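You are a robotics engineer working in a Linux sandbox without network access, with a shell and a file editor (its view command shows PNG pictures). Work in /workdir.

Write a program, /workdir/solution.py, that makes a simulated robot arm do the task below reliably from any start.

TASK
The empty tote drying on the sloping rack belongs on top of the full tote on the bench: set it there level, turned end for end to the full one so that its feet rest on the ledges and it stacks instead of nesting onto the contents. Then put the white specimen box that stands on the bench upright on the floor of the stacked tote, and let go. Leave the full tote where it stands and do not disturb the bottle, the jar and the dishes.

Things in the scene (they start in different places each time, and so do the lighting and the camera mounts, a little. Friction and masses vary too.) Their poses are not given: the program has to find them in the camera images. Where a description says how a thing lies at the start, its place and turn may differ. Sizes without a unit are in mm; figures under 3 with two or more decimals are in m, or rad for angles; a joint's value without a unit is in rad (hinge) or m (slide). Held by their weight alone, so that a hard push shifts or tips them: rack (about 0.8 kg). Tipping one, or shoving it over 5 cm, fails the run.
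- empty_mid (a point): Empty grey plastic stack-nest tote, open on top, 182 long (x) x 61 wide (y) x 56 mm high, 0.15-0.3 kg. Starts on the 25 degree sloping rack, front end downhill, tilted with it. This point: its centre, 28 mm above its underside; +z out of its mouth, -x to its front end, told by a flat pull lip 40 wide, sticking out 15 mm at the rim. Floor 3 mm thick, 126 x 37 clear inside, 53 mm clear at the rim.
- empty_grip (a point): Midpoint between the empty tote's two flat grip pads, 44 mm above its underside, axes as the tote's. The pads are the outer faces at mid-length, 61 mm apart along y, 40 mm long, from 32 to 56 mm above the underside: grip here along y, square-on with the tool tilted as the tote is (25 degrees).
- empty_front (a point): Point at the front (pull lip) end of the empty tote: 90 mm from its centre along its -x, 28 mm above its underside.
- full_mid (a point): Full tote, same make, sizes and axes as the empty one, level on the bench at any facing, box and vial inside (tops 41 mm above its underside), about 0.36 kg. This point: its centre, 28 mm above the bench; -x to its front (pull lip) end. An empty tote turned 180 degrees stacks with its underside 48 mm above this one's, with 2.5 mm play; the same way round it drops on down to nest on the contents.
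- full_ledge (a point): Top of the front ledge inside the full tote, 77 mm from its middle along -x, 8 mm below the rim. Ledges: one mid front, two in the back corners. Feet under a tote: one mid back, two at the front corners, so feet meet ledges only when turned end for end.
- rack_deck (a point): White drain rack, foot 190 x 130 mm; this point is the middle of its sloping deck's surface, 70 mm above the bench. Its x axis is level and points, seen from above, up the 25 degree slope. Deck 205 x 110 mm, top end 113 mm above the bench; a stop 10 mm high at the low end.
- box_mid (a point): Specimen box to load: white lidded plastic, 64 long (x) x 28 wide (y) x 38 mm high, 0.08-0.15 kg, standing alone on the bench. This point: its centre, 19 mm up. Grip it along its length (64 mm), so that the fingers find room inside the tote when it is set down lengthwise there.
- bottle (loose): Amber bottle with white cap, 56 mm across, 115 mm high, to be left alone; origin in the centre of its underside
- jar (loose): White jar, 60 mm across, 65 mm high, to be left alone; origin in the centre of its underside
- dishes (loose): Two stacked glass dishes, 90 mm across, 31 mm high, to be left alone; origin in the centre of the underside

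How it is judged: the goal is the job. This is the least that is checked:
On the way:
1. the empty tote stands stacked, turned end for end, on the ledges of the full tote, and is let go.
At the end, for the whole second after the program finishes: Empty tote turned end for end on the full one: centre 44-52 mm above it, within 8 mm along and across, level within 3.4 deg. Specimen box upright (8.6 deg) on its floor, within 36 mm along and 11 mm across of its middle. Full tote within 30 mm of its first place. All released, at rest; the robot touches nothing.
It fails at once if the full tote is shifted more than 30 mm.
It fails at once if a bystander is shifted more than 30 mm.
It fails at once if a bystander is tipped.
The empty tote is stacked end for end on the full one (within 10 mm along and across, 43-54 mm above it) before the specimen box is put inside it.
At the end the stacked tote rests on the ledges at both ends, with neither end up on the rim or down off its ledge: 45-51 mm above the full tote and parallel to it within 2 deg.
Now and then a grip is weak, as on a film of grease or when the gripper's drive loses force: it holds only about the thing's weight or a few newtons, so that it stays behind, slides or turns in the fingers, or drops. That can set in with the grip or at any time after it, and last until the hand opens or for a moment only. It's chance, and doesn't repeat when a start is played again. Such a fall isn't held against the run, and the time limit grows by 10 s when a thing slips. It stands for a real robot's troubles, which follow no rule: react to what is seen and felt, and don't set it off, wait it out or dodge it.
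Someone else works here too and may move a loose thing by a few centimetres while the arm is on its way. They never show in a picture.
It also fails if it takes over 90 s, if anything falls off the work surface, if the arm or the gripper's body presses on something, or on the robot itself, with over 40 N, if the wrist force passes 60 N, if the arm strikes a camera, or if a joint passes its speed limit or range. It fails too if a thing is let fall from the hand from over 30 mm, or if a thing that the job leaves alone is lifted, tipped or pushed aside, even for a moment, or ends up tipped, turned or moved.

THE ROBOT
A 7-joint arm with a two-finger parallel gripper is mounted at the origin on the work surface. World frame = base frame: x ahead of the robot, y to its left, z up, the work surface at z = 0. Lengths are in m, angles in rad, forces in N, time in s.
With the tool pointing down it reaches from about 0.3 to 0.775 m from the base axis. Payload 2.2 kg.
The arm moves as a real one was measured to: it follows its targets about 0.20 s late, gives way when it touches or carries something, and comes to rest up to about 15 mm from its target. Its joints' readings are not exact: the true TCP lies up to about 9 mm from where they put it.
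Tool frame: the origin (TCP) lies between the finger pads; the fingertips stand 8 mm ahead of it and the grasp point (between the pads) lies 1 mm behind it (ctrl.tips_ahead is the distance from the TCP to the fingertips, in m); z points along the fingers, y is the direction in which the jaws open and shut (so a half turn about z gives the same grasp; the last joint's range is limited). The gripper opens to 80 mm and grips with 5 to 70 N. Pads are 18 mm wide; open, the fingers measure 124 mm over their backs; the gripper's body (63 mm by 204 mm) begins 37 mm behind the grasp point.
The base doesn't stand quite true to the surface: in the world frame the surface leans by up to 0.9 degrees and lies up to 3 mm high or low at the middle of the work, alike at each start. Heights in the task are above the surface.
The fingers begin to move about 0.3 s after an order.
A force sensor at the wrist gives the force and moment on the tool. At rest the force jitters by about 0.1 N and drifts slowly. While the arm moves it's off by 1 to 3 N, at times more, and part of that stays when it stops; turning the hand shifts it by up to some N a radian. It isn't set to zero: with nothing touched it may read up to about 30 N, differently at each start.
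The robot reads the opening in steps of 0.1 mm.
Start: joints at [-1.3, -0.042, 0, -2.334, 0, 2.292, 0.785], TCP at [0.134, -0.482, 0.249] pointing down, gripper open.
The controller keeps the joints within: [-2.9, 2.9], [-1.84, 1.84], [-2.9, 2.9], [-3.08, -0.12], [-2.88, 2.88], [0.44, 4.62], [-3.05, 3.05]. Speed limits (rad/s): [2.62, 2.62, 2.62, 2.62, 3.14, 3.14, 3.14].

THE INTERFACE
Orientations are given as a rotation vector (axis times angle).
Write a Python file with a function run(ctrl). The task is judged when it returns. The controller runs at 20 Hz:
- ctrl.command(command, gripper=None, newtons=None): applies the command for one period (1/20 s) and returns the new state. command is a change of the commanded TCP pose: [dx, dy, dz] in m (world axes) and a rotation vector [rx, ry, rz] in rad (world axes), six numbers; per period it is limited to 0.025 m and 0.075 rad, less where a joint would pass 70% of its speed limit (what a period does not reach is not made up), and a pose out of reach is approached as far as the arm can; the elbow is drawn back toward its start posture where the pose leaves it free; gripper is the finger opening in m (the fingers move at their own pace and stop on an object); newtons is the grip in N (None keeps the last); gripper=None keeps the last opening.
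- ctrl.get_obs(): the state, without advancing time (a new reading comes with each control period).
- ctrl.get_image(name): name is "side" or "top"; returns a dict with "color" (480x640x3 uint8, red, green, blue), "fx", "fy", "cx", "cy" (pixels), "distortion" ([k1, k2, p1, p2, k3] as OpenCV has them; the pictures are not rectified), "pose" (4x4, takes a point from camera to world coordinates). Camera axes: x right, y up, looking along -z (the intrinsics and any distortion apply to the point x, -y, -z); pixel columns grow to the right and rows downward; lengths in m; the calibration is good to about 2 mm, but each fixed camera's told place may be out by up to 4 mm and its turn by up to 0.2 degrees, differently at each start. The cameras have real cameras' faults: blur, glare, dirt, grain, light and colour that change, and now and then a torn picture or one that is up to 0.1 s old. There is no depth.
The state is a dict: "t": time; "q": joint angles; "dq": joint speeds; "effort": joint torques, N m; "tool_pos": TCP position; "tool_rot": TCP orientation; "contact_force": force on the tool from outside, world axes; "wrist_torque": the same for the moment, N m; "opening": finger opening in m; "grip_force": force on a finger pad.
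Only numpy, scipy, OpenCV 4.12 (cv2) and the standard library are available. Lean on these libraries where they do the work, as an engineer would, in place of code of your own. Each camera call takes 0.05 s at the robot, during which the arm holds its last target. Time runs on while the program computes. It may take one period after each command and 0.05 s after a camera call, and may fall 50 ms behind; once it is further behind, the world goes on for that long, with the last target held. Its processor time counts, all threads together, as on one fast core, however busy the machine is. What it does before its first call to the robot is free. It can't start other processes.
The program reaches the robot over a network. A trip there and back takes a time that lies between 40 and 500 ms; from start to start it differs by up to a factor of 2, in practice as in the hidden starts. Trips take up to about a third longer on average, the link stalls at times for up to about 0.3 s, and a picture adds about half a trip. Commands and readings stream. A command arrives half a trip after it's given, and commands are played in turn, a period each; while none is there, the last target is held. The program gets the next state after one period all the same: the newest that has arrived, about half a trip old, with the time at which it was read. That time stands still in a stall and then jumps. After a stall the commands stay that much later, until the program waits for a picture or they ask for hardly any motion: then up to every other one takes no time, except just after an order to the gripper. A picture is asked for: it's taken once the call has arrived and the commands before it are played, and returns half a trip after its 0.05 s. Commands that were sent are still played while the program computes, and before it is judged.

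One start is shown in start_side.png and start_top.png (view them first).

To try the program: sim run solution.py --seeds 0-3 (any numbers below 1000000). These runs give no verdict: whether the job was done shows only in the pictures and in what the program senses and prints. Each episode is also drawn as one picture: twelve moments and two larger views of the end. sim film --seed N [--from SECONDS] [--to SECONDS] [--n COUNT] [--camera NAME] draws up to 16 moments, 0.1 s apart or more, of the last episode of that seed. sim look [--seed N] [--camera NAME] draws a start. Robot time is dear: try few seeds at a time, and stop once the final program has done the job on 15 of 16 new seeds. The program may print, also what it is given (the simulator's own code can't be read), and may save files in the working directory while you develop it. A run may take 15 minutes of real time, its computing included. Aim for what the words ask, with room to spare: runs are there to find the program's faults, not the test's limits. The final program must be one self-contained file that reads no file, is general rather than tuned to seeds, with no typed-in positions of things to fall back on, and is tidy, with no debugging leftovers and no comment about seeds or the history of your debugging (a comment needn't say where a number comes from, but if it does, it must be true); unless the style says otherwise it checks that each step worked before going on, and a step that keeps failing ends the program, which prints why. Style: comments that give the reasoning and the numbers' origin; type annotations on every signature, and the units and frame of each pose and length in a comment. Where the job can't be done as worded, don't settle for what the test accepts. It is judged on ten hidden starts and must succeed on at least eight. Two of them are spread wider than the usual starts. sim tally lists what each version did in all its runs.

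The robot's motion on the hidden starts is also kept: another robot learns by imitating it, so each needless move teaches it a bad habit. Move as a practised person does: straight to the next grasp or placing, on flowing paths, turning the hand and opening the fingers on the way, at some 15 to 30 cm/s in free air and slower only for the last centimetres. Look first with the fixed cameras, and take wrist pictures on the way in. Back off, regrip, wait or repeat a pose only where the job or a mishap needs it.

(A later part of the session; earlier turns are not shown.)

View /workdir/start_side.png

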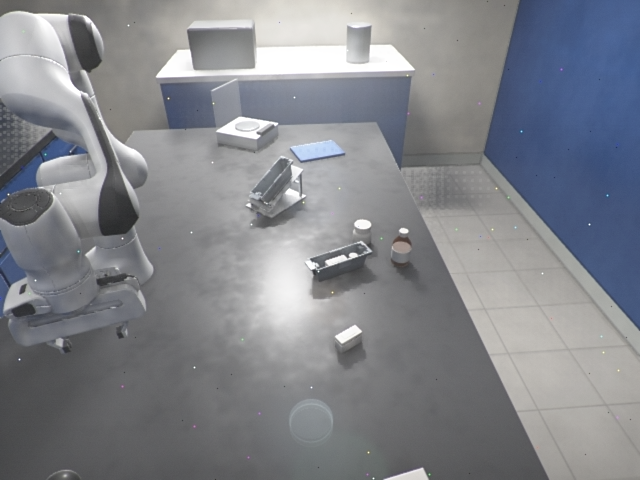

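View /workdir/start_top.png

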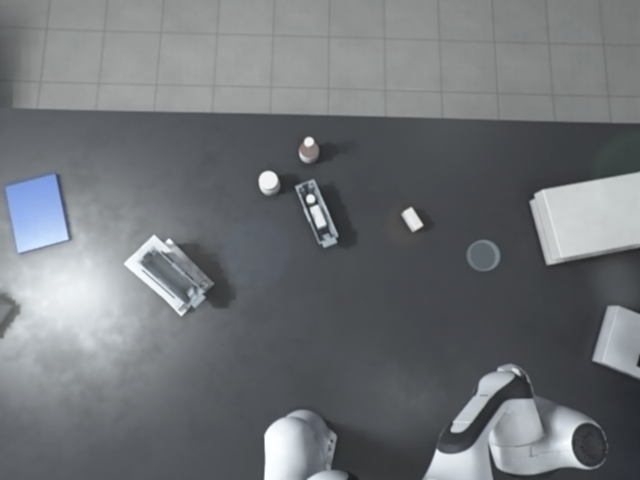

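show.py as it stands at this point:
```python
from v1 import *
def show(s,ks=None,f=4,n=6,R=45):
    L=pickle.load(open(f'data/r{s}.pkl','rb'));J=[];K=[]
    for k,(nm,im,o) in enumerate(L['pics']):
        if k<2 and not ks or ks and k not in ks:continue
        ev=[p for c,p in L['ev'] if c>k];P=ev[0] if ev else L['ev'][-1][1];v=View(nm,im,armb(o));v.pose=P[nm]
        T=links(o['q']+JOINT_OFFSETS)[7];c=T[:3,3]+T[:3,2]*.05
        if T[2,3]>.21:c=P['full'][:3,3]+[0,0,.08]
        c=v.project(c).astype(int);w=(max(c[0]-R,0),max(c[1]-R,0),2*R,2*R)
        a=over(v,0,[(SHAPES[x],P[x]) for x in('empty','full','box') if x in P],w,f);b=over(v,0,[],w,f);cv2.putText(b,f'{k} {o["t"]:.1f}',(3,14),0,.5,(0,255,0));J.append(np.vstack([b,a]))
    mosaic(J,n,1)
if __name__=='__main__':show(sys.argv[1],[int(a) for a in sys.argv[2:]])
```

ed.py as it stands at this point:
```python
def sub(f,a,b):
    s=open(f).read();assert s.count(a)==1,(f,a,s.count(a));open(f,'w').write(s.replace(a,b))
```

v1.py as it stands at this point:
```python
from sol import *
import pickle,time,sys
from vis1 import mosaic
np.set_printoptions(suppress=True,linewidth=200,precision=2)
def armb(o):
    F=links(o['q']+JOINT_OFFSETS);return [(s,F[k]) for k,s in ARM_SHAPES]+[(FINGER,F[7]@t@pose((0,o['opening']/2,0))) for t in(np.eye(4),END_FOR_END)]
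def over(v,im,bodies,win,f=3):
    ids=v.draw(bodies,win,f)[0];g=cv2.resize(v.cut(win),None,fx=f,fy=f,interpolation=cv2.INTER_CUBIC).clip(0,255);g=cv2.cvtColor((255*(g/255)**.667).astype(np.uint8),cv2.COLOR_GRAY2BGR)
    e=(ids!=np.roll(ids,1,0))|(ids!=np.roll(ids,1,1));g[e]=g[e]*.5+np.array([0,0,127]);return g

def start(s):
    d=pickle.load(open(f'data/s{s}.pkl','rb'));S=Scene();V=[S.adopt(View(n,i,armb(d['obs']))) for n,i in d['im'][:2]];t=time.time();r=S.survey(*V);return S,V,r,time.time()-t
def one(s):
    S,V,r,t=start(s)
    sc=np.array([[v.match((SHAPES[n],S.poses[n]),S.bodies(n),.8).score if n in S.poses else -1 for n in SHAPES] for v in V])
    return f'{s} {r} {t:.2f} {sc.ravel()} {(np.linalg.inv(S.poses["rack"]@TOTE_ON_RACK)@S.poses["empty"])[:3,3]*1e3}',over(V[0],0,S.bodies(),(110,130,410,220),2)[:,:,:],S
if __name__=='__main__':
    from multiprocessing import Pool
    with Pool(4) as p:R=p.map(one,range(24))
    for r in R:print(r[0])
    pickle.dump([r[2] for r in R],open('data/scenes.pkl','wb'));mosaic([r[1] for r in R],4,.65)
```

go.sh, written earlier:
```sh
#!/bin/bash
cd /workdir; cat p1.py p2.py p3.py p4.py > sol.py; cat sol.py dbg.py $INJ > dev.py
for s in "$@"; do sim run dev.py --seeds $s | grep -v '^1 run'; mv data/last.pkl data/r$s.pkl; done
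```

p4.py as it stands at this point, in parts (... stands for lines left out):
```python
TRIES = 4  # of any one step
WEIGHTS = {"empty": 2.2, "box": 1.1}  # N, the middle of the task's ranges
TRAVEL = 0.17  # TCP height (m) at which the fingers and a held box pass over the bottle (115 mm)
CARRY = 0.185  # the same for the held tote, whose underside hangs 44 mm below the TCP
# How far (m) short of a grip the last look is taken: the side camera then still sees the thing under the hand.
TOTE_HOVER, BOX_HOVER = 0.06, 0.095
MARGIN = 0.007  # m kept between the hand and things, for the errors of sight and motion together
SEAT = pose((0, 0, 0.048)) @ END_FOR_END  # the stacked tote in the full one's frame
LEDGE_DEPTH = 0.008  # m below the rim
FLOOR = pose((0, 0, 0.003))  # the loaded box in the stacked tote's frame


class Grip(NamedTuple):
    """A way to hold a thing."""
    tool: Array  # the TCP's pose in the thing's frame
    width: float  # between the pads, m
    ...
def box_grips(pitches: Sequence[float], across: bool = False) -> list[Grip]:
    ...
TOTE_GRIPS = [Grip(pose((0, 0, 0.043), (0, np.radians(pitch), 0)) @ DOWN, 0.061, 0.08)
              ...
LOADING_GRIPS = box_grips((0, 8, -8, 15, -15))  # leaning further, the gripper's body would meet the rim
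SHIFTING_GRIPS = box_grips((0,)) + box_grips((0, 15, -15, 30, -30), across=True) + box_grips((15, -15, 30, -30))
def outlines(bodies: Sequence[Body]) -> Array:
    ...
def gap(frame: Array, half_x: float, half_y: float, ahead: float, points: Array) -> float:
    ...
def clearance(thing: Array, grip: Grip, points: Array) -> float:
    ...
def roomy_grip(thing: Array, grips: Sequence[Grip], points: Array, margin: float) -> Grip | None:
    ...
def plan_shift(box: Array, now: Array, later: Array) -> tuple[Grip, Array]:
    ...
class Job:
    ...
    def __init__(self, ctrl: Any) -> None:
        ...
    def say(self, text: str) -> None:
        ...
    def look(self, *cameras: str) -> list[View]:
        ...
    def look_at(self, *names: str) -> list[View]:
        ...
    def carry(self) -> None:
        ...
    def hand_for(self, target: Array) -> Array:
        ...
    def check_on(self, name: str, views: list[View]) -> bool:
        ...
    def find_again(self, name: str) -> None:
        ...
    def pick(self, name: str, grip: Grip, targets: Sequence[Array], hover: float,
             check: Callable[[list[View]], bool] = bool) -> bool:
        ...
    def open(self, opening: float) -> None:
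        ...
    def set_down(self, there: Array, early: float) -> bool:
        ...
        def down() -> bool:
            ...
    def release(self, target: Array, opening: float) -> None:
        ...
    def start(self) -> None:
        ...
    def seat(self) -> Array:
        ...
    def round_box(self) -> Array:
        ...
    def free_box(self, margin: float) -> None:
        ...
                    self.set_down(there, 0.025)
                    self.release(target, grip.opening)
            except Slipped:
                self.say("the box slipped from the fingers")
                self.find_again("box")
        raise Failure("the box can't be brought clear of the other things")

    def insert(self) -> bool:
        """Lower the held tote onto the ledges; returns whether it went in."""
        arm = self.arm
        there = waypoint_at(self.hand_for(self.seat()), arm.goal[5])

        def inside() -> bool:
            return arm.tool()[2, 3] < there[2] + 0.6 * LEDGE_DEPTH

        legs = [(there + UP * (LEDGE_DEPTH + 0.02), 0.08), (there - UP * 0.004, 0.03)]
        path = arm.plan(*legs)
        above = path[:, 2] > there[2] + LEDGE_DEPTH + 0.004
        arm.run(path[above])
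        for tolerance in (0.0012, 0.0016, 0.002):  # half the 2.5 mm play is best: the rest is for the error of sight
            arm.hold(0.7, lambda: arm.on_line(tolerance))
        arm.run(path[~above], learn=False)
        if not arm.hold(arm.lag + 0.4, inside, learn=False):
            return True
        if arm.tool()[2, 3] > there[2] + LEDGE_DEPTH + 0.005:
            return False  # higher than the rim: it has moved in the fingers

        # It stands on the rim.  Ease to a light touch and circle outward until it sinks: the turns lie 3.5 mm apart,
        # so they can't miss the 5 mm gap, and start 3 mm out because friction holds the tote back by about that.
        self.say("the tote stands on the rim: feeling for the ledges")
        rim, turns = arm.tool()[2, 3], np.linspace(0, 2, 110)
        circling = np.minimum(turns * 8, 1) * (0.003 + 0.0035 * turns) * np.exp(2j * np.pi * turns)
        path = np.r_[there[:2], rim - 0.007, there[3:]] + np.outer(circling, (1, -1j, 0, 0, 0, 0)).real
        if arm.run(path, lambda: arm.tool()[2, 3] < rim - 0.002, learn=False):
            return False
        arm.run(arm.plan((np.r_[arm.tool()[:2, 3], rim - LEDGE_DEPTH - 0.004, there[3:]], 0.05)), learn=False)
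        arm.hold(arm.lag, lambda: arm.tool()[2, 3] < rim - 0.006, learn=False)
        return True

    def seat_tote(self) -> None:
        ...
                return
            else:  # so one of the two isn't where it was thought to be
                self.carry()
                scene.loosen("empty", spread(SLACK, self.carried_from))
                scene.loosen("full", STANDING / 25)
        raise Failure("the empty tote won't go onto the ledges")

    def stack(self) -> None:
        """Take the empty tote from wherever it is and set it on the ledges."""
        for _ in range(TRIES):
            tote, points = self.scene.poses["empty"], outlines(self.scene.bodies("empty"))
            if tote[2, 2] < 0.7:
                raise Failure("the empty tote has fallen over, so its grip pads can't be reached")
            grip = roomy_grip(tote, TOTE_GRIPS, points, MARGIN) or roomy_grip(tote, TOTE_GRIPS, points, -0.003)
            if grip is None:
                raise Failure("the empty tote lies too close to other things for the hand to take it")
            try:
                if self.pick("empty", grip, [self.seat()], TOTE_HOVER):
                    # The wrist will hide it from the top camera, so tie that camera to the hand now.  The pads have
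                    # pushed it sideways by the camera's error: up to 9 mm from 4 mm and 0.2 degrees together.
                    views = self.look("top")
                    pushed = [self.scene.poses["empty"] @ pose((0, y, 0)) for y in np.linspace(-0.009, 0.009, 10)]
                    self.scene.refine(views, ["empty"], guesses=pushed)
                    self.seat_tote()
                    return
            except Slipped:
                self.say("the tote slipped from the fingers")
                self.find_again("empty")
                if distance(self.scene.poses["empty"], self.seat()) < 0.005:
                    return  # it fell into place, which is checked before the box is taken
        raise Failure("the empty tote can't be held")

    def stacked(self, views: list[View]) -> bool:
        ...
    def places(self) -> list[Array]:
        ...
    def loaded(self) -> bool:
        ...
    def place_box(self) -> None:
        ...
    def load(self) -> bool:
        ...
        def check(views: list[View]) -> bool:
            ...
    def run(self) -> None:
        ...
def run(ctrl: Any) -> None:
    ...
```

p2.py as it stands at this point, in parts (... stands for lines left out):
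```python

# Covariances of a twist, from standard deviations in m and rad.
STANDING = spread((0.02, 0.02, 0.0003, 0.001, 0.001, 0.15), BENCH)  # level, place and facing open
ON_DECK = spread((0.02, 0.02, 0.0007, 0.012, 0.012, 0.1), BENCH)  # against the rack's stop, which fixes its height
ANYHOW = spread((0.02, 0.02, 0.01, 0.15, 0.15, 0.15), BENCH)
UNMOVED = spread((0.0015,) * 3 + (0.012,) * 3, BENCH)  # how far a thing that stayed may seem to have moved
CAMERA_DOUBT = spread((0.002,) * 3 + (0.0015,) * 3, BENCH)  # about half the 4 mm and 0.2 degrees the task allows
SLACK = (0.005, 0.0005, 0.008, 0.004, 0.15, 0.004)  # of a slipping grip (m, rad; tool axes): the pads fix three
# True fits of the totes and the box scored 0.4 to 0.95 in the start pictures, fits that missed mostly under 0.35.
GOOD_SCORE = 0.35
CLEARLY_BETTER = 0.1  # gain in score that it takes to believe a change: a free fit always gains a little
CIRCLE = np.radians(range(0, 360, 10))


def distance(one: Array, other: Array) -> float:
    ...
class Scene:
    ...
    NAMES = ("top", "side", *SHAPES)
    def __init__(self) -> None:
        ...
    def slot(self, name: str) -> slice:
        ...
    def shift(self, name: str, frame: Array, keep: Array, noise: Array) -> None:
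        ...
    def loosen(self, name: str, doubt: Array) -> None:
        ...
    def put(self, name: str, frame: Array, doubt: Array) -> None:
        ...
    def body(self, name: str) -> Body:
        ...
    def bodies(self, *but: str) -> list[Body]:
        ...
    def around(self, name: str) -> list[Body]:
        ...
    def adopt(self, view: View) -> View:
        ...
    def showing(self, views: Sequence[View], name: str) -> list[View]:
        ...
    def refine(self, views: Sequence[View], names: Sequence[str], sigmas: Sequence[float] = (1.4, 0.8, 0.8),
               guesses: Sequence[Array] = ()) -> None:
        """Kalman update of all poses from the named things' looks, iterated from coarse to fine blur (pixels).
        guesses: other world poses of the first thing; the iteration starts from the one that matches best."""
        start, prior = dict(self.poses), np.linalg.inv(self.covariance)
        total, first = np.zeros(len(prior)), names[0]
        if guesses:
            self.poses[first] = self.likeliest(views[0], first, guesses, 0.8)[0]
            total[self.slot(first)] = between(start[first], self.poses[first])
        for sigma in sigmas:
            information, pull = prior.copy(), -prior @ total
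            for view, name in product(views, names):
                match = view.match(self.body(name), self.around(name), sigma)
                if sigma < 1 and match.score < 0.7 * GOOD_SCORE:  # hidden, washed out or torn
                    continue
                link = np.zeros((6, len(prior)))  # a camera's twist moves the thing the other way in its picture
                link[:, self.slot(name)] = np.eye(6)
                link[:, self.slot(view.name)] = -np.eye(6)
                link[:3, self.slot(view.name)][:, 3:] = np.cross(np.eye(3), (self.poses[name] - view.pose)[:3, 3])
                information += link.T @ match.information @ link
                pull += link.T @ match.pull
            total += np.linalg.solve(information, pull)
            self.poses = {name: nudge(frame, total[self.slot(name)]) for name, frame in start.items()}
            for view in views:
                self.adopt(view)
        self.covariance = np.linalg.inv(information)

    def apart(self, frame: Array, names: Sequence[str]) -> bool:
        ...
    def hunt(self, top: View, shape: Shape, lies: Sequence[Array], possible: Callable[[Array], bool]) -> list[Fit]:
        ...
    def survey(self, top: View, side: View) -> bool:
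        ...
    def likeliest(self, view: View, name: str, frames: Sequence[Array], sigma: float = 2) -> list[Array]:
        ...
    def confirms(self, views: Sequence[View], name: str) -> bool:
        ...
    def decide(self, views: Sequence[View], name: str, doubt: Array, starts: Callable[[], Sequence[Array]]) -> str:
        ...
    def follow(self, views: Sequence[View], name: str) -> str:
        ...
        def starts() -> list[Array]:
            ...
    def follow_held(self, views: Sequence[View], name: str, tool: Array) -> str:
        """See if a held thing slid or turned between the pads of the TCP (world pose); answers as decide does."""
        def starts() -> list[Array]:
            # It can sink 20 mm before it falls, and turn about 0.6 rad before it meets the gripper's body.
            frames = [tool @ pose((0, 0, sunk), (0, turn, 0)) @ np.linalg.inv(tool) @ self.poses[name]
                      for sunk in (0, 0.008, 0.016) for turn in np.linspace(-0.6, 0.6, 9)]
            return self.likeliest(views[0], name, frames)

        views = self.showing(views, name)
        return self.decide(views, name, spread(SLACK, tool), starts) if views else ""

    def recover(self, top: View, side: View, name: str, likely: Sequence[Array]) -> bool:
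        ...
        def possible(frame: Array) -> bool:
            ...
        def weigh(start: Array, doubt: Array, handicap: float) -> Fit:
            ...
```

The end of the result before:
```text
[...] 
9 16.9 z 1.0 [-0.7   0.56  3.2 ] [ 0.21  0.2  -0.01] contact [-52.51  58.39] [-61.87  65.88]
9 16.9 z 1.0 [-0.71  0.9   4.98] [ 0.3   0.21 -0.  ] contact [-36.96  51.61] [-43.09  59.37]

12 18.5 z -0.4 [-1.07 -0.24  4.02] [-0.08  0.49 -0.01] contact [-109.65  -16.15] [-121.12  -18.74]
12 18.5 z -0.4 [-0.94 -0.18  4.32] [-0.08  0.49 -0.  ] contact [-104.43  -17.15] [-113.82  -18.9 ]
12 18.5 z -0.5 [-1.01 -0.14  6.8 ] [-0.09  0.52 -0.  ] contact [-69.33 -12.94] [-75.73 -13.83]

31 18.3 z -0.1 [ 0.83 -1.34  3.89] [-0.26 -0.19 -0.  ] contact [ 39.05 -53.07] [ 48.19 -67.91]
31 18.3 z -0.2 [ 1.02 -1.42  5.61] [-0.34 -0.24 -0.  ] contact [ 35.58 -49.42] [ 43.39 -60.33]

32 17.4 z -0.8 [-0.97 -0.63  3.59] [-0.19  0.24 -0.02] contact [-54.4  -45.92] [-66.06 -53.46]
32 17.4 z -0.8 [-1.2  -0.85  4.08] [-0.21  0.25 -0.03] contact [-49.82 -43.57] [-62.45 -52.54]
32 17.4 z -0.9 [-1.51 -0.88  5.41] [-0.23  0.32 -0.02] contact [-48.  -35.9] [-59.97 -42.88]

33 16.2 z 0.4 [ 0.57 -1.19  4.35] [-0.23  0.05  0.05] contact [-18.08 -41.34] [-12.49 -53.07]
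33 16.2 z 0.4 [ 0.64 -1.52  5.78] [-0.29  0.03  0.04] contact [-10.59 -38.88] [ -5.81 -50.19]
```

```bash
cd /workdir; export OPENBLAS_NUM_THREADS=1; cat > c8.py <<'E'
from show import *
L=pickle.load(open('data/r37.pkl','rb'));P0=L['ev'][3][1];print(P0['full'])
for k,(nm,im,o) in enumerate(L['pics']):
    if k<4 or o['t']>47:continue
    P=[p for c,p in L['ev'] if c>k][0];v=View(nm,im,armb(o));v.pose=P0[nm]
    oth=[(SHAPES['empty'],P['empty'])];f=best_of([fit([v],(SHAPES['full'],pose((x/1e3,y/1e3,0))@P0['full']),oth,STANDING) for x in(-6,0,6) for y in(-8,0,8)]);print(k,nm,o['t'],f.score,f.pixels,between(P0['full'],f.frame)*1e3)
E
python3 c8.py; python3 show.py 37 4 5 6 7 8 9 10 11 12 13; sim tally | tail -7
```

View /workdir/z.png

```text
[[-0.39  0.92  0.    0.53]
 [-0.92 -0.39 -0.01 -0.1 ]
 [-0.01 -0.01  1.   -0.  ]
 [ 0.    0.    0.    1.  ]]
4 top 11.9917 0.37004125118255615 83 [ -2.92  15.82   0.08  -0.27   0.69 -99.86]
5 side 12.2417 0.7685902714729309 1172 [ 0.44 -0.79 -0.02  0.01  0.06 -6.09]
6 top 22.675 0.0 0 [-6. -8.  0.  0.  0.  0.]
7 side 22.9417 0.5267769694328308 1188 [-2.67 -5.82 -0.05  0.1  -0.23 32.36]
8 top 27.95 0.0 0 [-6. -8.  0.  0.  0.  0.]
9 side 28.225 0.6252641677856445 886 [ -5.6   -5.94  -0.05   0.3   -0.69 104.54]
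10 top 38.975 0.9178178906440735 78 [ 4.85 -6.44 -0.06  0.04 -0.11 15.67]
11 side 39.2333 0.7578759789466858 1148 [ 4.63 -7.66 -0.03  0.02  0.   -1.12]
12 top 45.775 0.8450939059257507 544 [ 7.82 -6.86  0.    0.07 -0.19 26.13]
13 side 46.0667 0.5406641364097595 794 [ 7.55 -8.43 -0.01  0.01 -0.01  4.06]
version 7, dev.py: 3 runs, on seeds 4,9,12; peak wrist force 7 N, highest fall 0 mm, largest shift of a thing to be left alone 0 mm
version 8, dev.py: 4 runs, on seeds 30-33; peak wrist force 7 N, highest fall 1 mm, largest shift of a thing to be left alone 1 mm
version 9, dev.py: 1 runs, on seeds 34; peak wrist force 8 N, highest fall 1 mm, largest shift of a thing to be left alone 0 mm
version 10, dev.py: 2 runs, on seeds 35-36; peak wrist force 6 N, highest fall 106 mm, largest shift of a thing to be left alone 55 mm
version 11, dev.py: 1 runs, on seeds 37; peak wrist force 9 N, highest fall 0 mm, largest shift of a thing to be left alone 12 mm
version 12, dev.py: 1 runs, on seeds 22; peak wrist force 9 N, highest fall 8 mm, largest shift of a thing to be left alone 2 mm
The program as it stands hasn't run.
```

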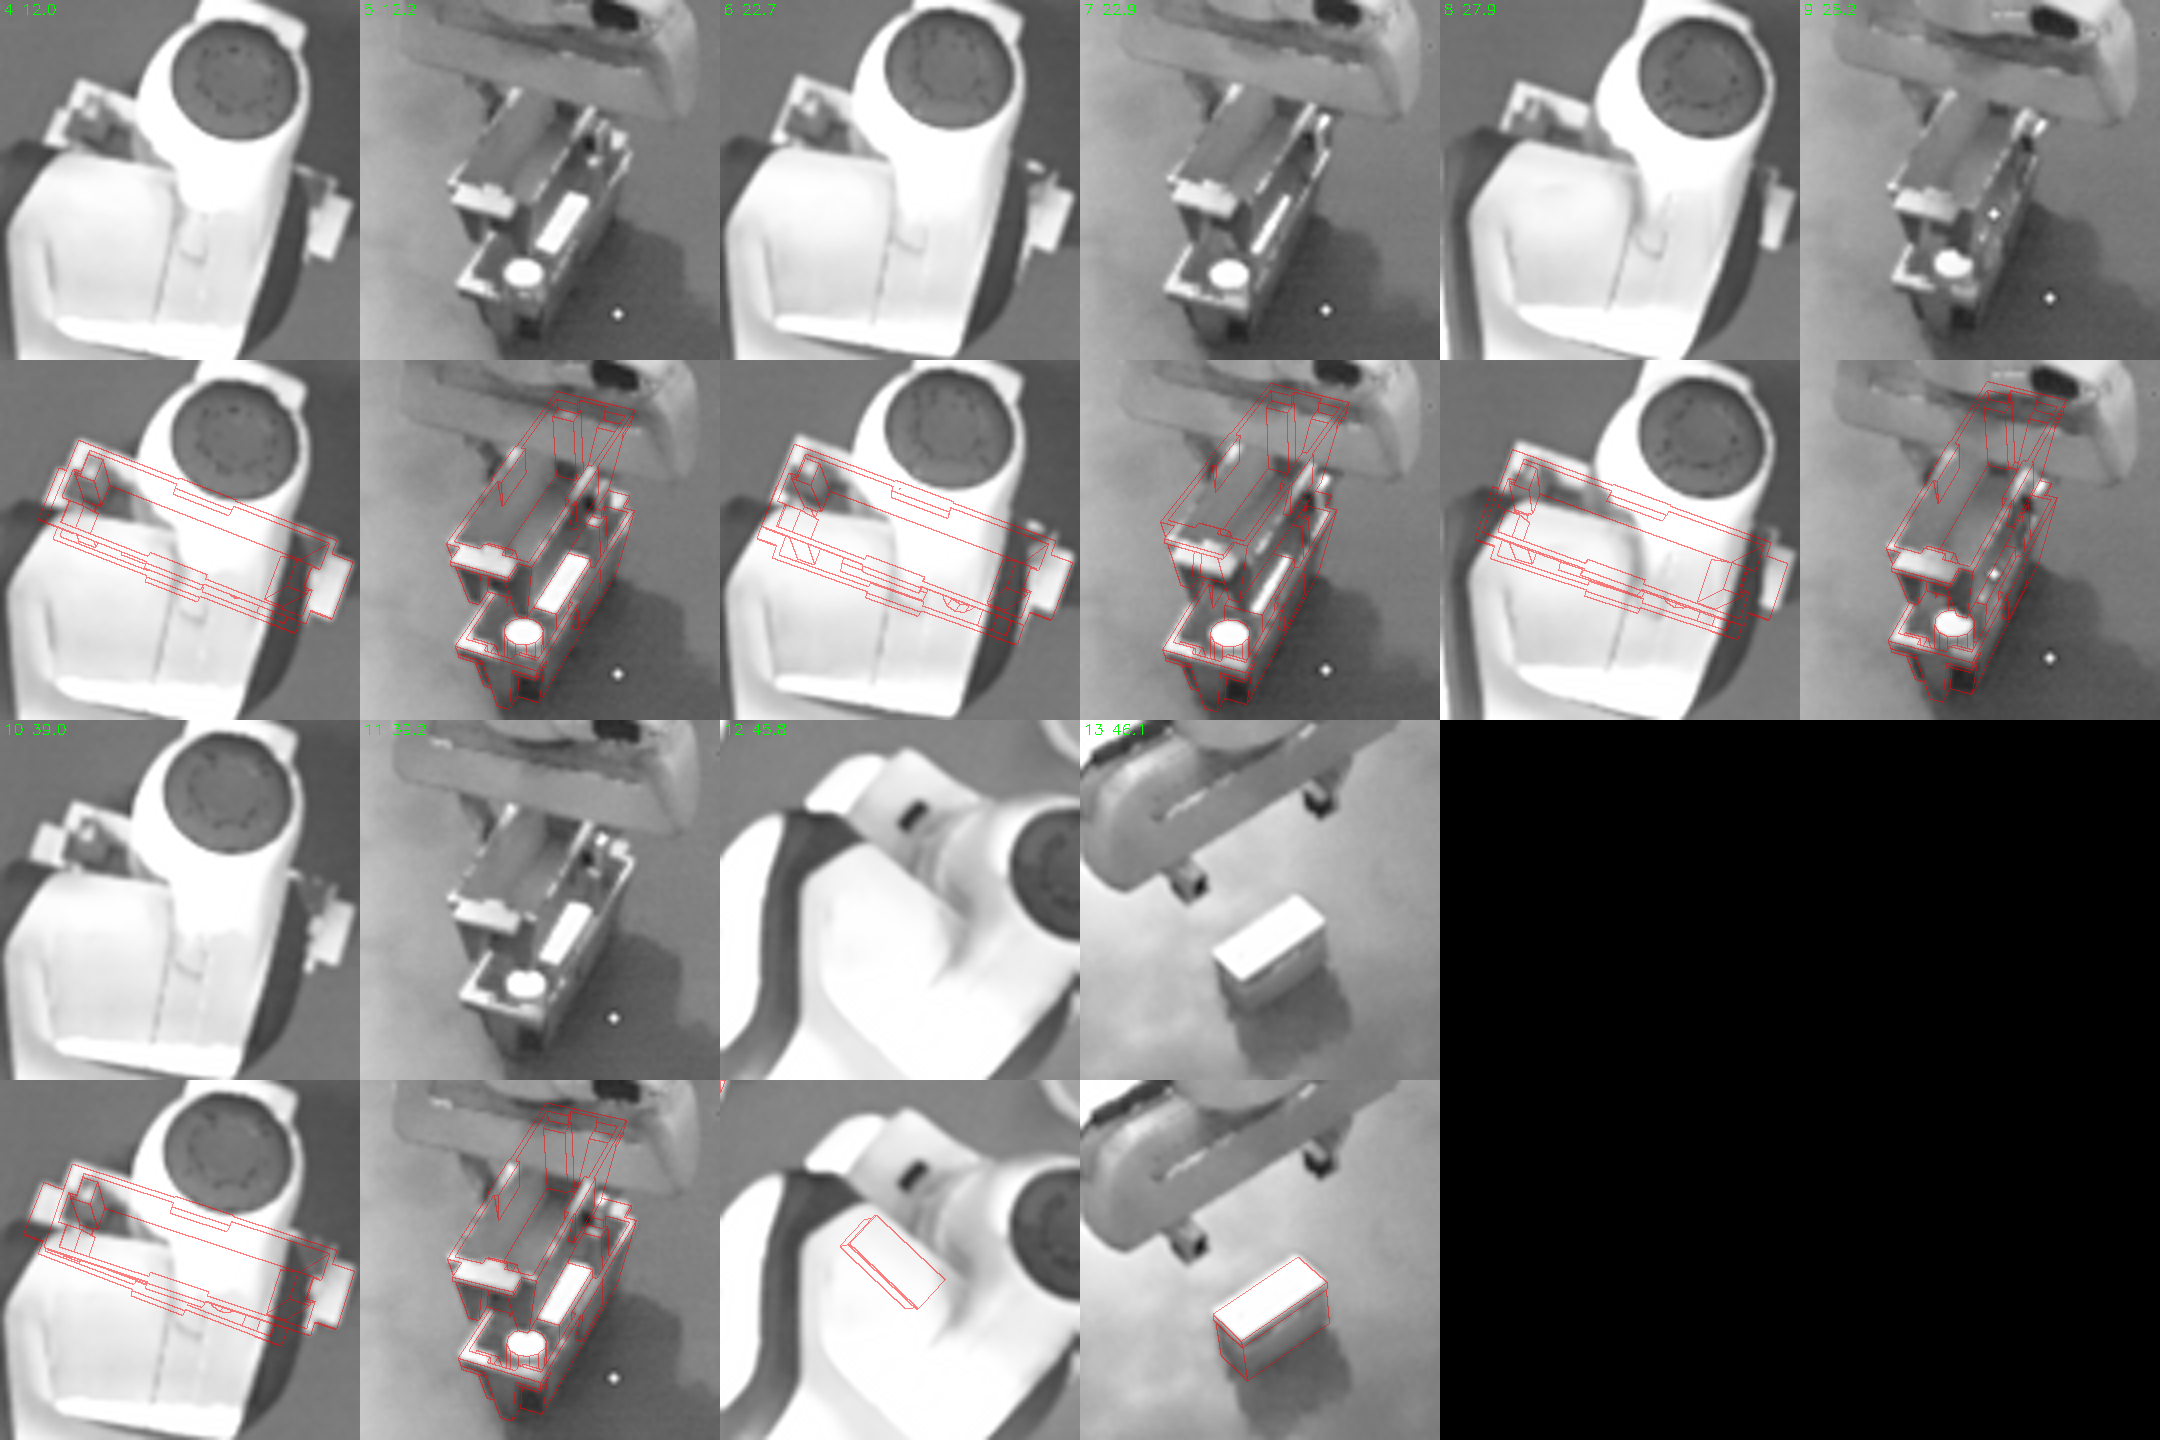

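```bash
cd /workdir; export OPENBLAS_NUM_THREADS=1; python3 - <<'E'
from ed import sub
s=open('p4.py').read();a=s.index("    def insert(self)");b=s.index("    def stack(self)")
s=s[:a]+'''    def insert(self, there: Array) -> bool:
        """Lower the held tote to the waypoint at which it should be seated; returns whether it passed the rim."""
        arm = self.arm
        path = arm.plan((there + UP * (LEDGE_DEPTH + 0.02), 0.08), (there, 0.03))
        above = path[:, 2] > there[2] + LEDGE_DEPTH + 0.004
        arm.run(path[above])
        for tolerance in (0.0012, 0.0016, 0.002):  # half the 2.5 mm play is best: the rest is for the error of sight
            arm.hold(0.7, lambda: arm.on_line(tolerance))
        arm.run(path[~above], learn=False)  # on the rim, the soft arm turns these 8 mm into some 4 N
        if arm.hold(arm.lag + 0.4, lambda: arm.tool()[2, 3] < there[2] + 0.6 * LEDGE_DEPTH, learn=False):
            return False
        arm.run(np.linspace(there, there - UP * 0.003, 3), learn=False)  # make sure that it rests before it is let go
        return True

    def seat_tote(self) -> None:
        """Carry the held tote over the full one, line the two up by sight, lower it in and let go."""
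        # Look from 35 mm above the rim, where a tote that has sagged in the fingers still clears it.
        arm, scene, hover = self.arm, self.scene, pose((0, 0, LEDGE_DEPTH + 0.035))
        blocked: list[Array] = []  # waypoints at which it stood on the rim
        for _ in PROBES:
            there = turns_to(self.hand_for(hover @ self.seat()), arm.goal)[0][1]
            arm.travel(there, CARRY if np.linalg.norm((there - arm.goal)[:2]) > 0.05 else there[2])
            arm.hold(0.15)
            views = self.look_at("empty")
            arm.resync()
            scene.follow_held(views, "empty", self.carried_from)
            scene.follow(views, "full")
            guesses = [pose(probe[:3]) @ scene.poses["empty"] for probe in PROBES if blocked]
            scene.refine(views[::-1], ["empty", "full"], guesses=guesses)
            if distance(scene.poses["empty"], hover @ self.seat()) > 0.02:
                self.say("the totes are out of line: lining up again")
                continue
            # Sliding about on the rim would drag the full tote along, so each try comes down afresh at a new spot.
            seated = waypoint_at(self.hand_for(self.seat()), there[5])
            there = min(seated + PROBES, key=lambda at: sum(np.linalg.norm((at - old)[:2]) < 0.0025 for old in blocked))
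            if self.insert(there):
                self.release(self.seat(), 0.08)
                self.say("tote set down")
                return
            self.say("the tote stopped short of the ledges")
            if arm.tool()[2, 3] < there[2] + LEDGE_DEPTH + 0.004:  # any higher, and it has sunk in the fingers instead
                blocked.append(there)
            self.carry()
            scene.loosen("empty", spread((0.002, 0.002, 0.001, 0.004, 0.02, 0.01), self.carried_from))
            scene.loosen("full", spread((0.0015, 0.0015, 0, 0, 0, 0.015), BENCH))
        raise Failure("the empty tote won't go onto the ledges")

'''+s[b:]
s=s.replace('''FLOOR = pose''','''# Changes of waypoint to try in turn if the tote lands on the rim: 3.5 mm apart, so that they can't straddle the 5 mm
# of play, and first along y, which the side camera judges worst.
PROBES = 0.0035 * np.array([(x, y, 0, 0, 0, 0) for x, y in ((0, 0), (0, 1), (0, -1), (1, 0), (-1, 0),
                                                            (1, 1), (-1, -1), (1, -1), (-1, 1))])
FLOOR = pose''')
open('p4.py','w').write(s)
sub('p2.py','''SLACK = (0.005, 0.0005, 0.008, 0.004, 0.15, 0.004)  # of a slipping grip (m, rad; tool axes): the pads fix three
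''','')
sub('p2.py','''        return self.decide(views, name, spread(SLACK, tool), starts) if views else ""
''','''        slack = spread((0.005, 0.0005, 0.008, 0.004, 0.15, 0.004), tool)  # the pads fix y and the turns about x and z
        return self.decide(views, name, slack, starts) if views else ""
''')
sub('p2.py','self.likeliest(views[0], first, guesses, 0.8)','self.likeliest(views[-1], first, guesses, 0.8)')
sub('p2.py','the iteration starts from the one that matches best.','it starts from the one that best matches the last picture.')
sub('p4.py','views[::-1]','views')
open('i3.py','w').write('''
_ost=Job.hand_for;_B=pose((0.0,0.005,0))
def _hf(self,t):return _ost(self,t@_B if self.held=='empty' else t)
Job.hand_for=_hf
''')
open('i4.py','w').write('''
_oin=Scene.refine;_B=[(0.0,0.0055,0)]
def _ins(self,v,n,*a,**k):
    _oin(self,v,n,*a,**k)
    if _B and n==['empty','full']:self.poses['empty']=self.poses['empty']@pose(_B.pop());print('INJECT bias')
Scene.refine=_ins
''')
E
cat p1.py p2.py p3.py p4.py > sol.py; awk 'length>120{print FILENAME":"FNR": "$0}' p?.py; INJ=i4.py ./go.sh 37; INJ=i3.py ./go.sh 38; sim tally | tail -3
```

```text
seed 37: stopped at 90.00 s: out of time (90.0 s, 13.53 s of it while the program computed)
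  peaks (forces smoothed over 0.04 s; joint_speed as a share of its limit): {'wrist_N': 7.25, 'joint_speed': 0.63}
  printed:
          6.3 follow empty stayed side 0.68/1096 [0. 0. 0. 0. 0. 0.]
          refine ['side'] empty [-0.2 -0.1 -0.  -0.7  1.7  1.9]
          8.4 pick empty True [ 0.4  1.4 -0.1  2.6 -6.1  4. ] 0.06075 [ 0.4  0.5  0.2 -2.2 -0.2  3.1  0.8]
          refine ['top'] empty [ 0.1 -0.  -0.  -0.2  1.  -1.2]
          12.4 follow empty stayed top 0.81/395 side 0.76/1025 [0. 0. 0. 0. 0. 0.]
          12.4 follow full stayed top 0.00/0 side 0.72/1149 [0. 0. 0. 0. 0. 0.]
          refine ['top', 'side'] empty [ 0.1  0.8 -0.1  1.5 -2.7 -3.9] full [ 0.7 -0.  -0.   0.   0.1 -1.5]
    INJECT bias
          15.8 insert False [ 2.2 -1.8  8.5 -4.6 -7.  -1.4] [-5.7  8.7 -7.1] lag 0.43 [-0.5 -3.5  1.2 -4.3  0.1 -3.2]
     15.8 s  the tote stopped short of the ledges
          17.3 follow empty moved top 0.17/285 side 0.53/1071 [ -0.3  -1.8 -11.7 -93.4  40.7   2.5]
          17.3 follow full stayed top 0.00/0 side 0.74/1078 [0. 0. 0. 0. 0. 0.]
          refine ['top', 'side'] empty [  3.    3.2   2.4  38.5 -16.8   6.1] full [ 0.1 -0.5 -0.   0.   0.  -0.2]
          20.6 insert True [ 3.3 -1.1  3.7 -1.8 -1.3  0.3] [-5.2  8.9 -8.5] lag 0.43 [ 0.7 -0.2  0.3  1.   0.9  0.7]
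     21.2 s  tote set down
          refine ['top', 'side'] empty [0. 0. 0. 0. 0. 0.]
          stacked False [ 0.2 -3.5  0.   0.   0.   0.3] top 0.09/2058 side 0.19/1702
          refine ['top', 'side'] empty [0. 0. 0. 0. 0. 0.]
          stacked False [ 0.2 -3.5  0.   0.   0.   0.3] top 0.08/2058 side 0.19/1702
          25.0 pick box False [-0.4  3.5 -4.4  8.8 -9.8  1.6] 0.080055 [-0.6  0.2 -0.1 -2.4  0.   2.6 -2.3]
     25.0 s  the tote is not down on the ledges
     25.0 s  looking for the empty again
          refine ['top', 'side'] empty [ 0.7 -0.1  0.   2.4 -0.2  1.2]
          27.8 follow full  top 0.59/246 side 0.01/1714 [0. 0. 0. 0. 0. 0.]
          29.9 follow full  top 0.62/257 side 0.01/1714 [0. 0. 0. 0. 0. 0.]
          29.9 follow box stayed top 0.76/508 side 0.83/781 [0. 0. 0. 0. 0. 0.]
          refine ['top', 'side'] box [ 0.  -0.  -0.   0.   0.1  3.9]
          33.3 follow empty moved side 0.81/1022 [-63.7  26.2   0.4  -0.4   1.3  18.7]
     33.3 s  the empty has moved
          34.0 follow empty stayed top 0.00/372 side 0.80/1028 [0. 0. 0. 0. 0. 0.]
          refine ['top', 'side'] empty [ 1.   0.1 -0.   1.4  0.7 -9.3]
     38.0 s  missed the empty: the fingers stopped 0 mm apart
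     38.6 s  looking for the empty again
          refine ['top', 'side'] empty [-0.9  1.4 -0.   3.2  5.  -0.6]
          41.4 follow full  top 0.19/1912 side 0.01/1714 [0. 0. 0. 0. 0. 0.]
          43.8 follow full  top 0.19/1912 side 0.01/1714 [0. 0. 0. 0. 0. 0.]
          43.8 follow box stayed top 0.64/508 side 0.73/783 [0. 0. 0. 0. 0. 0.]
          refine ['top', 'side'] box [ 0.1 -0.   0.   0.   0.2 -1.9]
          43.8 pick empty False [-1.8 -0.4  2.7 -3.3 -0.1 -7.8] 0.080055 [ 0.8 -0.2  0.4 -2.5  0.1  2.3  0.7]
          50.1 follow empty  side 0.11/772 [0. 0. 0. 0. 0. 0.]
          50.5 follow empty  side 0.10/778 [0. 0. 0. 0. 0. 0.]
     50.5 s  looking for the empty again
          refine ['top', 'side'] empty [-0.9  1.1 -0.   2.3  3.7  0.3]
          54.9 follow full  top 0.21/1913 side 0.01/1714 [0. 0. 0. 0. 0. 0.]
          57.2 follow full  top 0.19/1913 side 0.01/1714 [0. 0. 0. 0. 0. 0.]
          57.2 follow box stayed top 0.85/507 side 0.86/782 [0. 0. 0. 0. 0. 0.]
          refine ['top', 'side'] box [ 0.   0.2  0.  -0.   0.1  2.3]
          57.2 pick empty False [ -95.3 -171.6   -6.1   50.7  -67.1 -160.8] 0.080055 [ 0.4 -1.2  0.7 -3.1  0.7  2.   2.4]
          62.5 follow empty moved side 0.39/734 [ 157.9   73.1    0.1   -0.1    0.2 -228.8]
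     62.5 s  the empty has moved
          63.0 follow empty  top 0.00/1835 side 0.43/734 [0. 0. 0. 0. 0. 0.]
     63.0 s  looking for the empty again
          refine ['top', 'side'] empty [-0.6  1.1 -0.   1.9  2.9 -0.3]
          67.9 follow full  top 0.19/1915 side 0.01/1714 [0. 0. 0. 0. 0. 0.]
          69.8 follow full  top 0.20/1915 side 0.01/1714 [0. 0. 0. 0. 0. 0.]
          69.8 follow box stayed top 0.89/507 side 0.90/787 [0. 0. 0. 0. 0. 0.]
          refine ['top', 'side'] box [ 0.   0.2  0.  -0.   0.1  1. ]
          69.8 pick empty False [-110.3 -172.3    1.9   55.5  -49.9  -99.2] 0.080055 [ 0.4 -1.3  0.7 -3.1  0.7  1.9  2.4]
          74.1 follow empty  side 0.05/325 [0. 0. 0. 0. 0. 0.]
          74.7 follow empty stayed top 0.45/1073 side 0.04/330 [0. 0. 0. 0. 0. 0.]
          refine ['top', 'side'] empty [ 0.3 -1.6 -0.   2.  -5.   8.9]
     82.9 s  missed the empty: the fingers stopped 0 mm apart
     83.6 s  looking for the empty again
          refine ['top', 'side'] empty [-1.   1.4 -0.   4.1  5.   1.3]
          88.4 follow full  top 0.19/1916 side 0.01/1712 [0. 0. 0. 0. 0. 0.]
seed 37 drawn, picture: /workdir/pics/film_49_37.png
seed 38: ran (57.45 s, 4.38 s of it while the program computed)
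  peaks (forces smoothed over 0.04 s; joint_speed as a share of its limit): {'wrist_N': 5.63, 'joint_speed': 0.3}; upsets: ['box was moved 34 mm at 4.1 s']
  printed:
          6.8 follow empty stayed side 0.63/1045 [0. 0. 0. 0. 0. 0.]
          refine ['side'] empty [-0.  -0.1 -0.  -1.8  0.8  2.5]
          9.2 pick empty True [-0.1  1.1 -0.3  3.1 -3.3  3.5] 0.06075 [ 0.5  0.5  0.2 -2.2 -0.2  3.2  0.8]
          refine ['top'] empty [ 0.1  0.  -0.   1.2 -0.5 -1.3]
          14.3 follow empty stayed side 0.52/1288 [0. 0. 0. 0. 0. 0.]
          14.3 follow full stayed side 0.75/1352 [0. 0. 0. 0. 0. 0.]
          refine ['side'] empty [ 0.3  0.7  0.4 -5.3  5.7 -4.9] full [-0.4 -0.7 -0.  -0.   0.1 -1.1]
          18.4 insert False [ 1.7 -0.8  8.4 -2.8 -6.4  0.6] [11.2  3.9  2.9] lag 0.69 [-0.2 -2.4  1.  -3.3 -4.5 -2.8]
     18.4 s  the tote stopped short of the ledges
          20.0 follow empty stayed side 0.57/1279 [0. 0. 0. 0. 0. 0.]
          20.0 follow full stayed side 0.71/1306 [0. 0. 0. 0. 0. 0.]
          refine ['side'] empty [ 0.5  0.7  0.1 -8.4  5.1 -4.8] full [ 0.2 -0.2 -0.  -0.   0.  -2.1]
          23.9 insert False [ 2.2 -5.4  8.2 -6.8 -5.4 -1.7] [11.4  3.8  4.9] lag 0.73 [ 0.1 -1.5 -1.4 -5.6 -1.1  0.7]
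     23.9 s  the tote stopped short of the ledges
          25.3 follow empty stayed side 0.50/1252 [0. 0. 0. 0. 0. 0.]
          25.3 follow full stayed side 0.72/1313 [0. 0. 0. 0. 0. 0.]
          refine ['side'] empty [ 0.8  0.4  0.  -4.3  2.5 -1.8] full [ 0.  -0.   0.  -0.   0.  -0.7]
          29.9 insert False [ 6.9 -1.6  8.1 -7.3 -9.3  0.1] [12.1  4.3  5.6] lag 0.69 [-0.3 -3.1 -2.8 -5.7 -2.1 -2.3]
     29.9 s  the tote stopped short of the ledges
          31.3 follow empty stayed side 0.45/1243 [0. 0. 0. 0. 0. 0.]
          31.3 follow full stayed side 0.71/1273 [0. 0. 0. 0. 0. 0.]
          refine ['side'] empty [ 0.3  0.5  0.1  5.9 -3.8  3.6] full [-0.1  0.1  0.  -0.  -0.   1.3]
          35.9 insert False [ 4.1 -0.2  8.  -6.6 -9.6  3.6] [11.7  4.3  5.5] lag 0.66 [-0.2 -2.9 -3.2 -5.3 -2.7 -1.2]
     35.9 s  the tote stopped short of the ledges
          37.2 follow empty stayed side 0.55/1235 [0. 0. 0. 0. 0. 0.]
          37.2 follow full stayed side 0.58/1261 [0. 0. 0. 0. 0. 0.]
          refine ['side'] empty [ 0.6  0.5  0.1  0.1 -1.   2.8] full [ 1.4 -0.3 -0.  -0.   0.   2.8]
          40.5 insert True [-3.6 -0.3  1.1  1.7  1.  -1.5] [11.1  3.8  1.8] lag 0.66 [-0.1 -2.4 -3.4 -4.5 -2.  -0.4]
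     41.2 s  tote set down
          refine ['top', 'side'] empty [-0.4  0.  -0.1  0.   0.3  3. ]
          stacked True [ 1.9  1.3 -0.1 -0.3 -0.1  1.4] top 0.80/2075 side 0.82/2417
          45.4 follow box moved top 0.00/0 side 0.95/446 [  3.8 -33.   -0.2  -0.4   1.4   1.6]
     45.4 s  the box has moved
          refine ['top', 'side'] box [ 0.  -0.1 -0.   0.   0.1 -4.6]
          48.4 pick box True [ 2.3  0.1 -0.9 -1.5 -3.7  2.4] 0.06372 [-0.2  0.4  0.1 -2.5 -0.1  2.9  0.5]
          51.5 follow empty stayed side 0.71/1804 [0. 0. 0. 0. 0. 0.]
          refine ['side'] empty [ 0.1 -0.   0.  -0.3 -0.3  0.7]
          53.6 set_down True [-4.9  1.1  0.7]
          confirms True side 0.26/575
     55.9 s  done: the totes are stacked and the box stands inside
seed 38 drawn, picture: /workdir/pics/film_50_38.png
version 13, dev.py: 1 runs, on seeds 37; peak wrist force 7 N, highest fall 0 mm, largest shift of a thing to be left alone 2 mm
version 14, dev.py: 1 runs, on seeds 38; peak wrist force 6 N, highest fall 0 mm, largest shift of a thing to be left alone 3 mm
The program as it stands hasn't run.
```

View /workdir/pics/film_49_37.png

```bash
cd /workdir; ls -la data/r37.pkl data/r38.pkl; sim film --seed 37 --from 20.5 --to 27.5 --n 8 --camera top
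```

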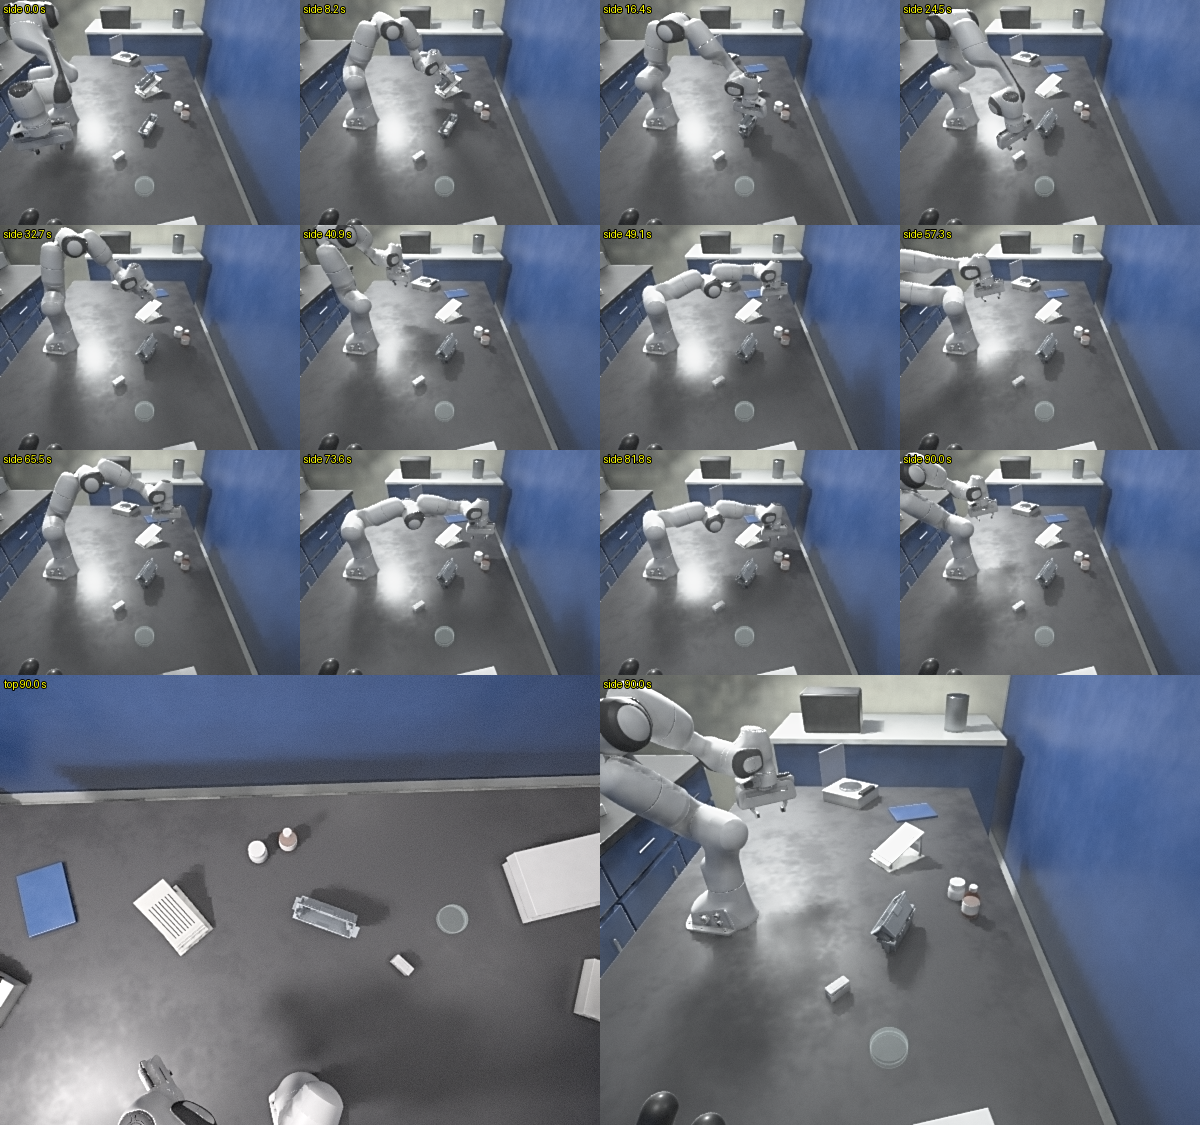

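```text
-rw-r--r-- 1 agent agent 38924427 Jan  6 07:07 data/r37.pkl
-rw-r--r-- 1 agent agent 12748521 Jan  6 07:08 data/r38.pkl
picture: /workdir/pics/part_0_37.png
```

```bash
cd /workdir; export OPENBLAS_NUM_THREADS=1; cat > c9.py <<'E'
from v1 import *
def rs(S,V):
    return [fit(V,S.body('rack'),[],UNMOVED*4,(1.4,.8)).score]+[v.match(S.body('rack'),[],.8).score for v in V]
def one(s):
    S,V,r,t=start(s);return rs(S,V)
if __name__=='__main__':
    from multiprocessing import Pool
    with Pool(4) as p:print(np.array(p.map(one,range(24))).T)
    for s in (1,22,34,35,36,37):
        L=pickle.load(open(f'data/r{s}.pkl','rb'));P=L['pics']
        for k in range(2,len(P)-1):
            if P[k][0]=='top' and P[k+1][0]=='side' and P[k][2]['tool_pos'][2]>.235:
                S=Scene();S.poses=[p for c,p in L['ev'] if c<=k][-1];print(s,round(P[k][2]['t']),np.array(rs(S,[S.adopt(View(n,i,armb(o))) for n,i,o in P[k:k+2]])))
E
python3 c9.py
```

```text
[[0.35 0.55 0.39 0.29 0.15 0.32 0.36 0.28 0.33 0.22 0.28 0.23 0.45 0.33 0.3  0.34 0.36 0.39 0.29 0.23 0.26 0.3  0.3  0.35]
 [0.51 0.55 0.43 0.41 0.15 0.35 0.33 0.37 0.37 0.26 0.37 0.24 0.49 0.46 0.31 0.41 0.37 0.38 0.3  0.27 0.31 0.39 0.4  0.38]
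 [0.11 0.5  0.28 0.13 0.12 0.27 0.24 0.1  0.29 0.21 0.19 0.14 0.37 0.15 0.28 0.27 0.34 0.25 0.32 0.14 0.18 0.14 0.18 0.32]]
1 24 [0.81 0.9  0.61]
1 50 [0.81 0.81 0.57]
22 23 [0.6  0.83 0.23]
34 12 [0.42 0.78 0.32]
34 33 [0.39 0.38 0.35]
35 15 [0.25 0.05 0.01]
35 26 [0.11 0.1  0.01]
35 46 [0.34 0.22 0.01]
35 56 [0.28 0.24 0.01]
36 14 [0.57 0.8  0.2 ]
37 28 [0.43 0.33 0.33]
37 30 [0.44 0.31 0.39]
37 41 [0.48 0.38 0.36]
37 43 [0.45 0.37 0.34]
37 55 [0.47 0.36 0.38]
37 57 [0.46 0.34 0.39]
37 68 [0.45 0.33 0.38]
37 70 [0.43 0.34 0.33]
37 88 [0.43 0.32 0.34]
```

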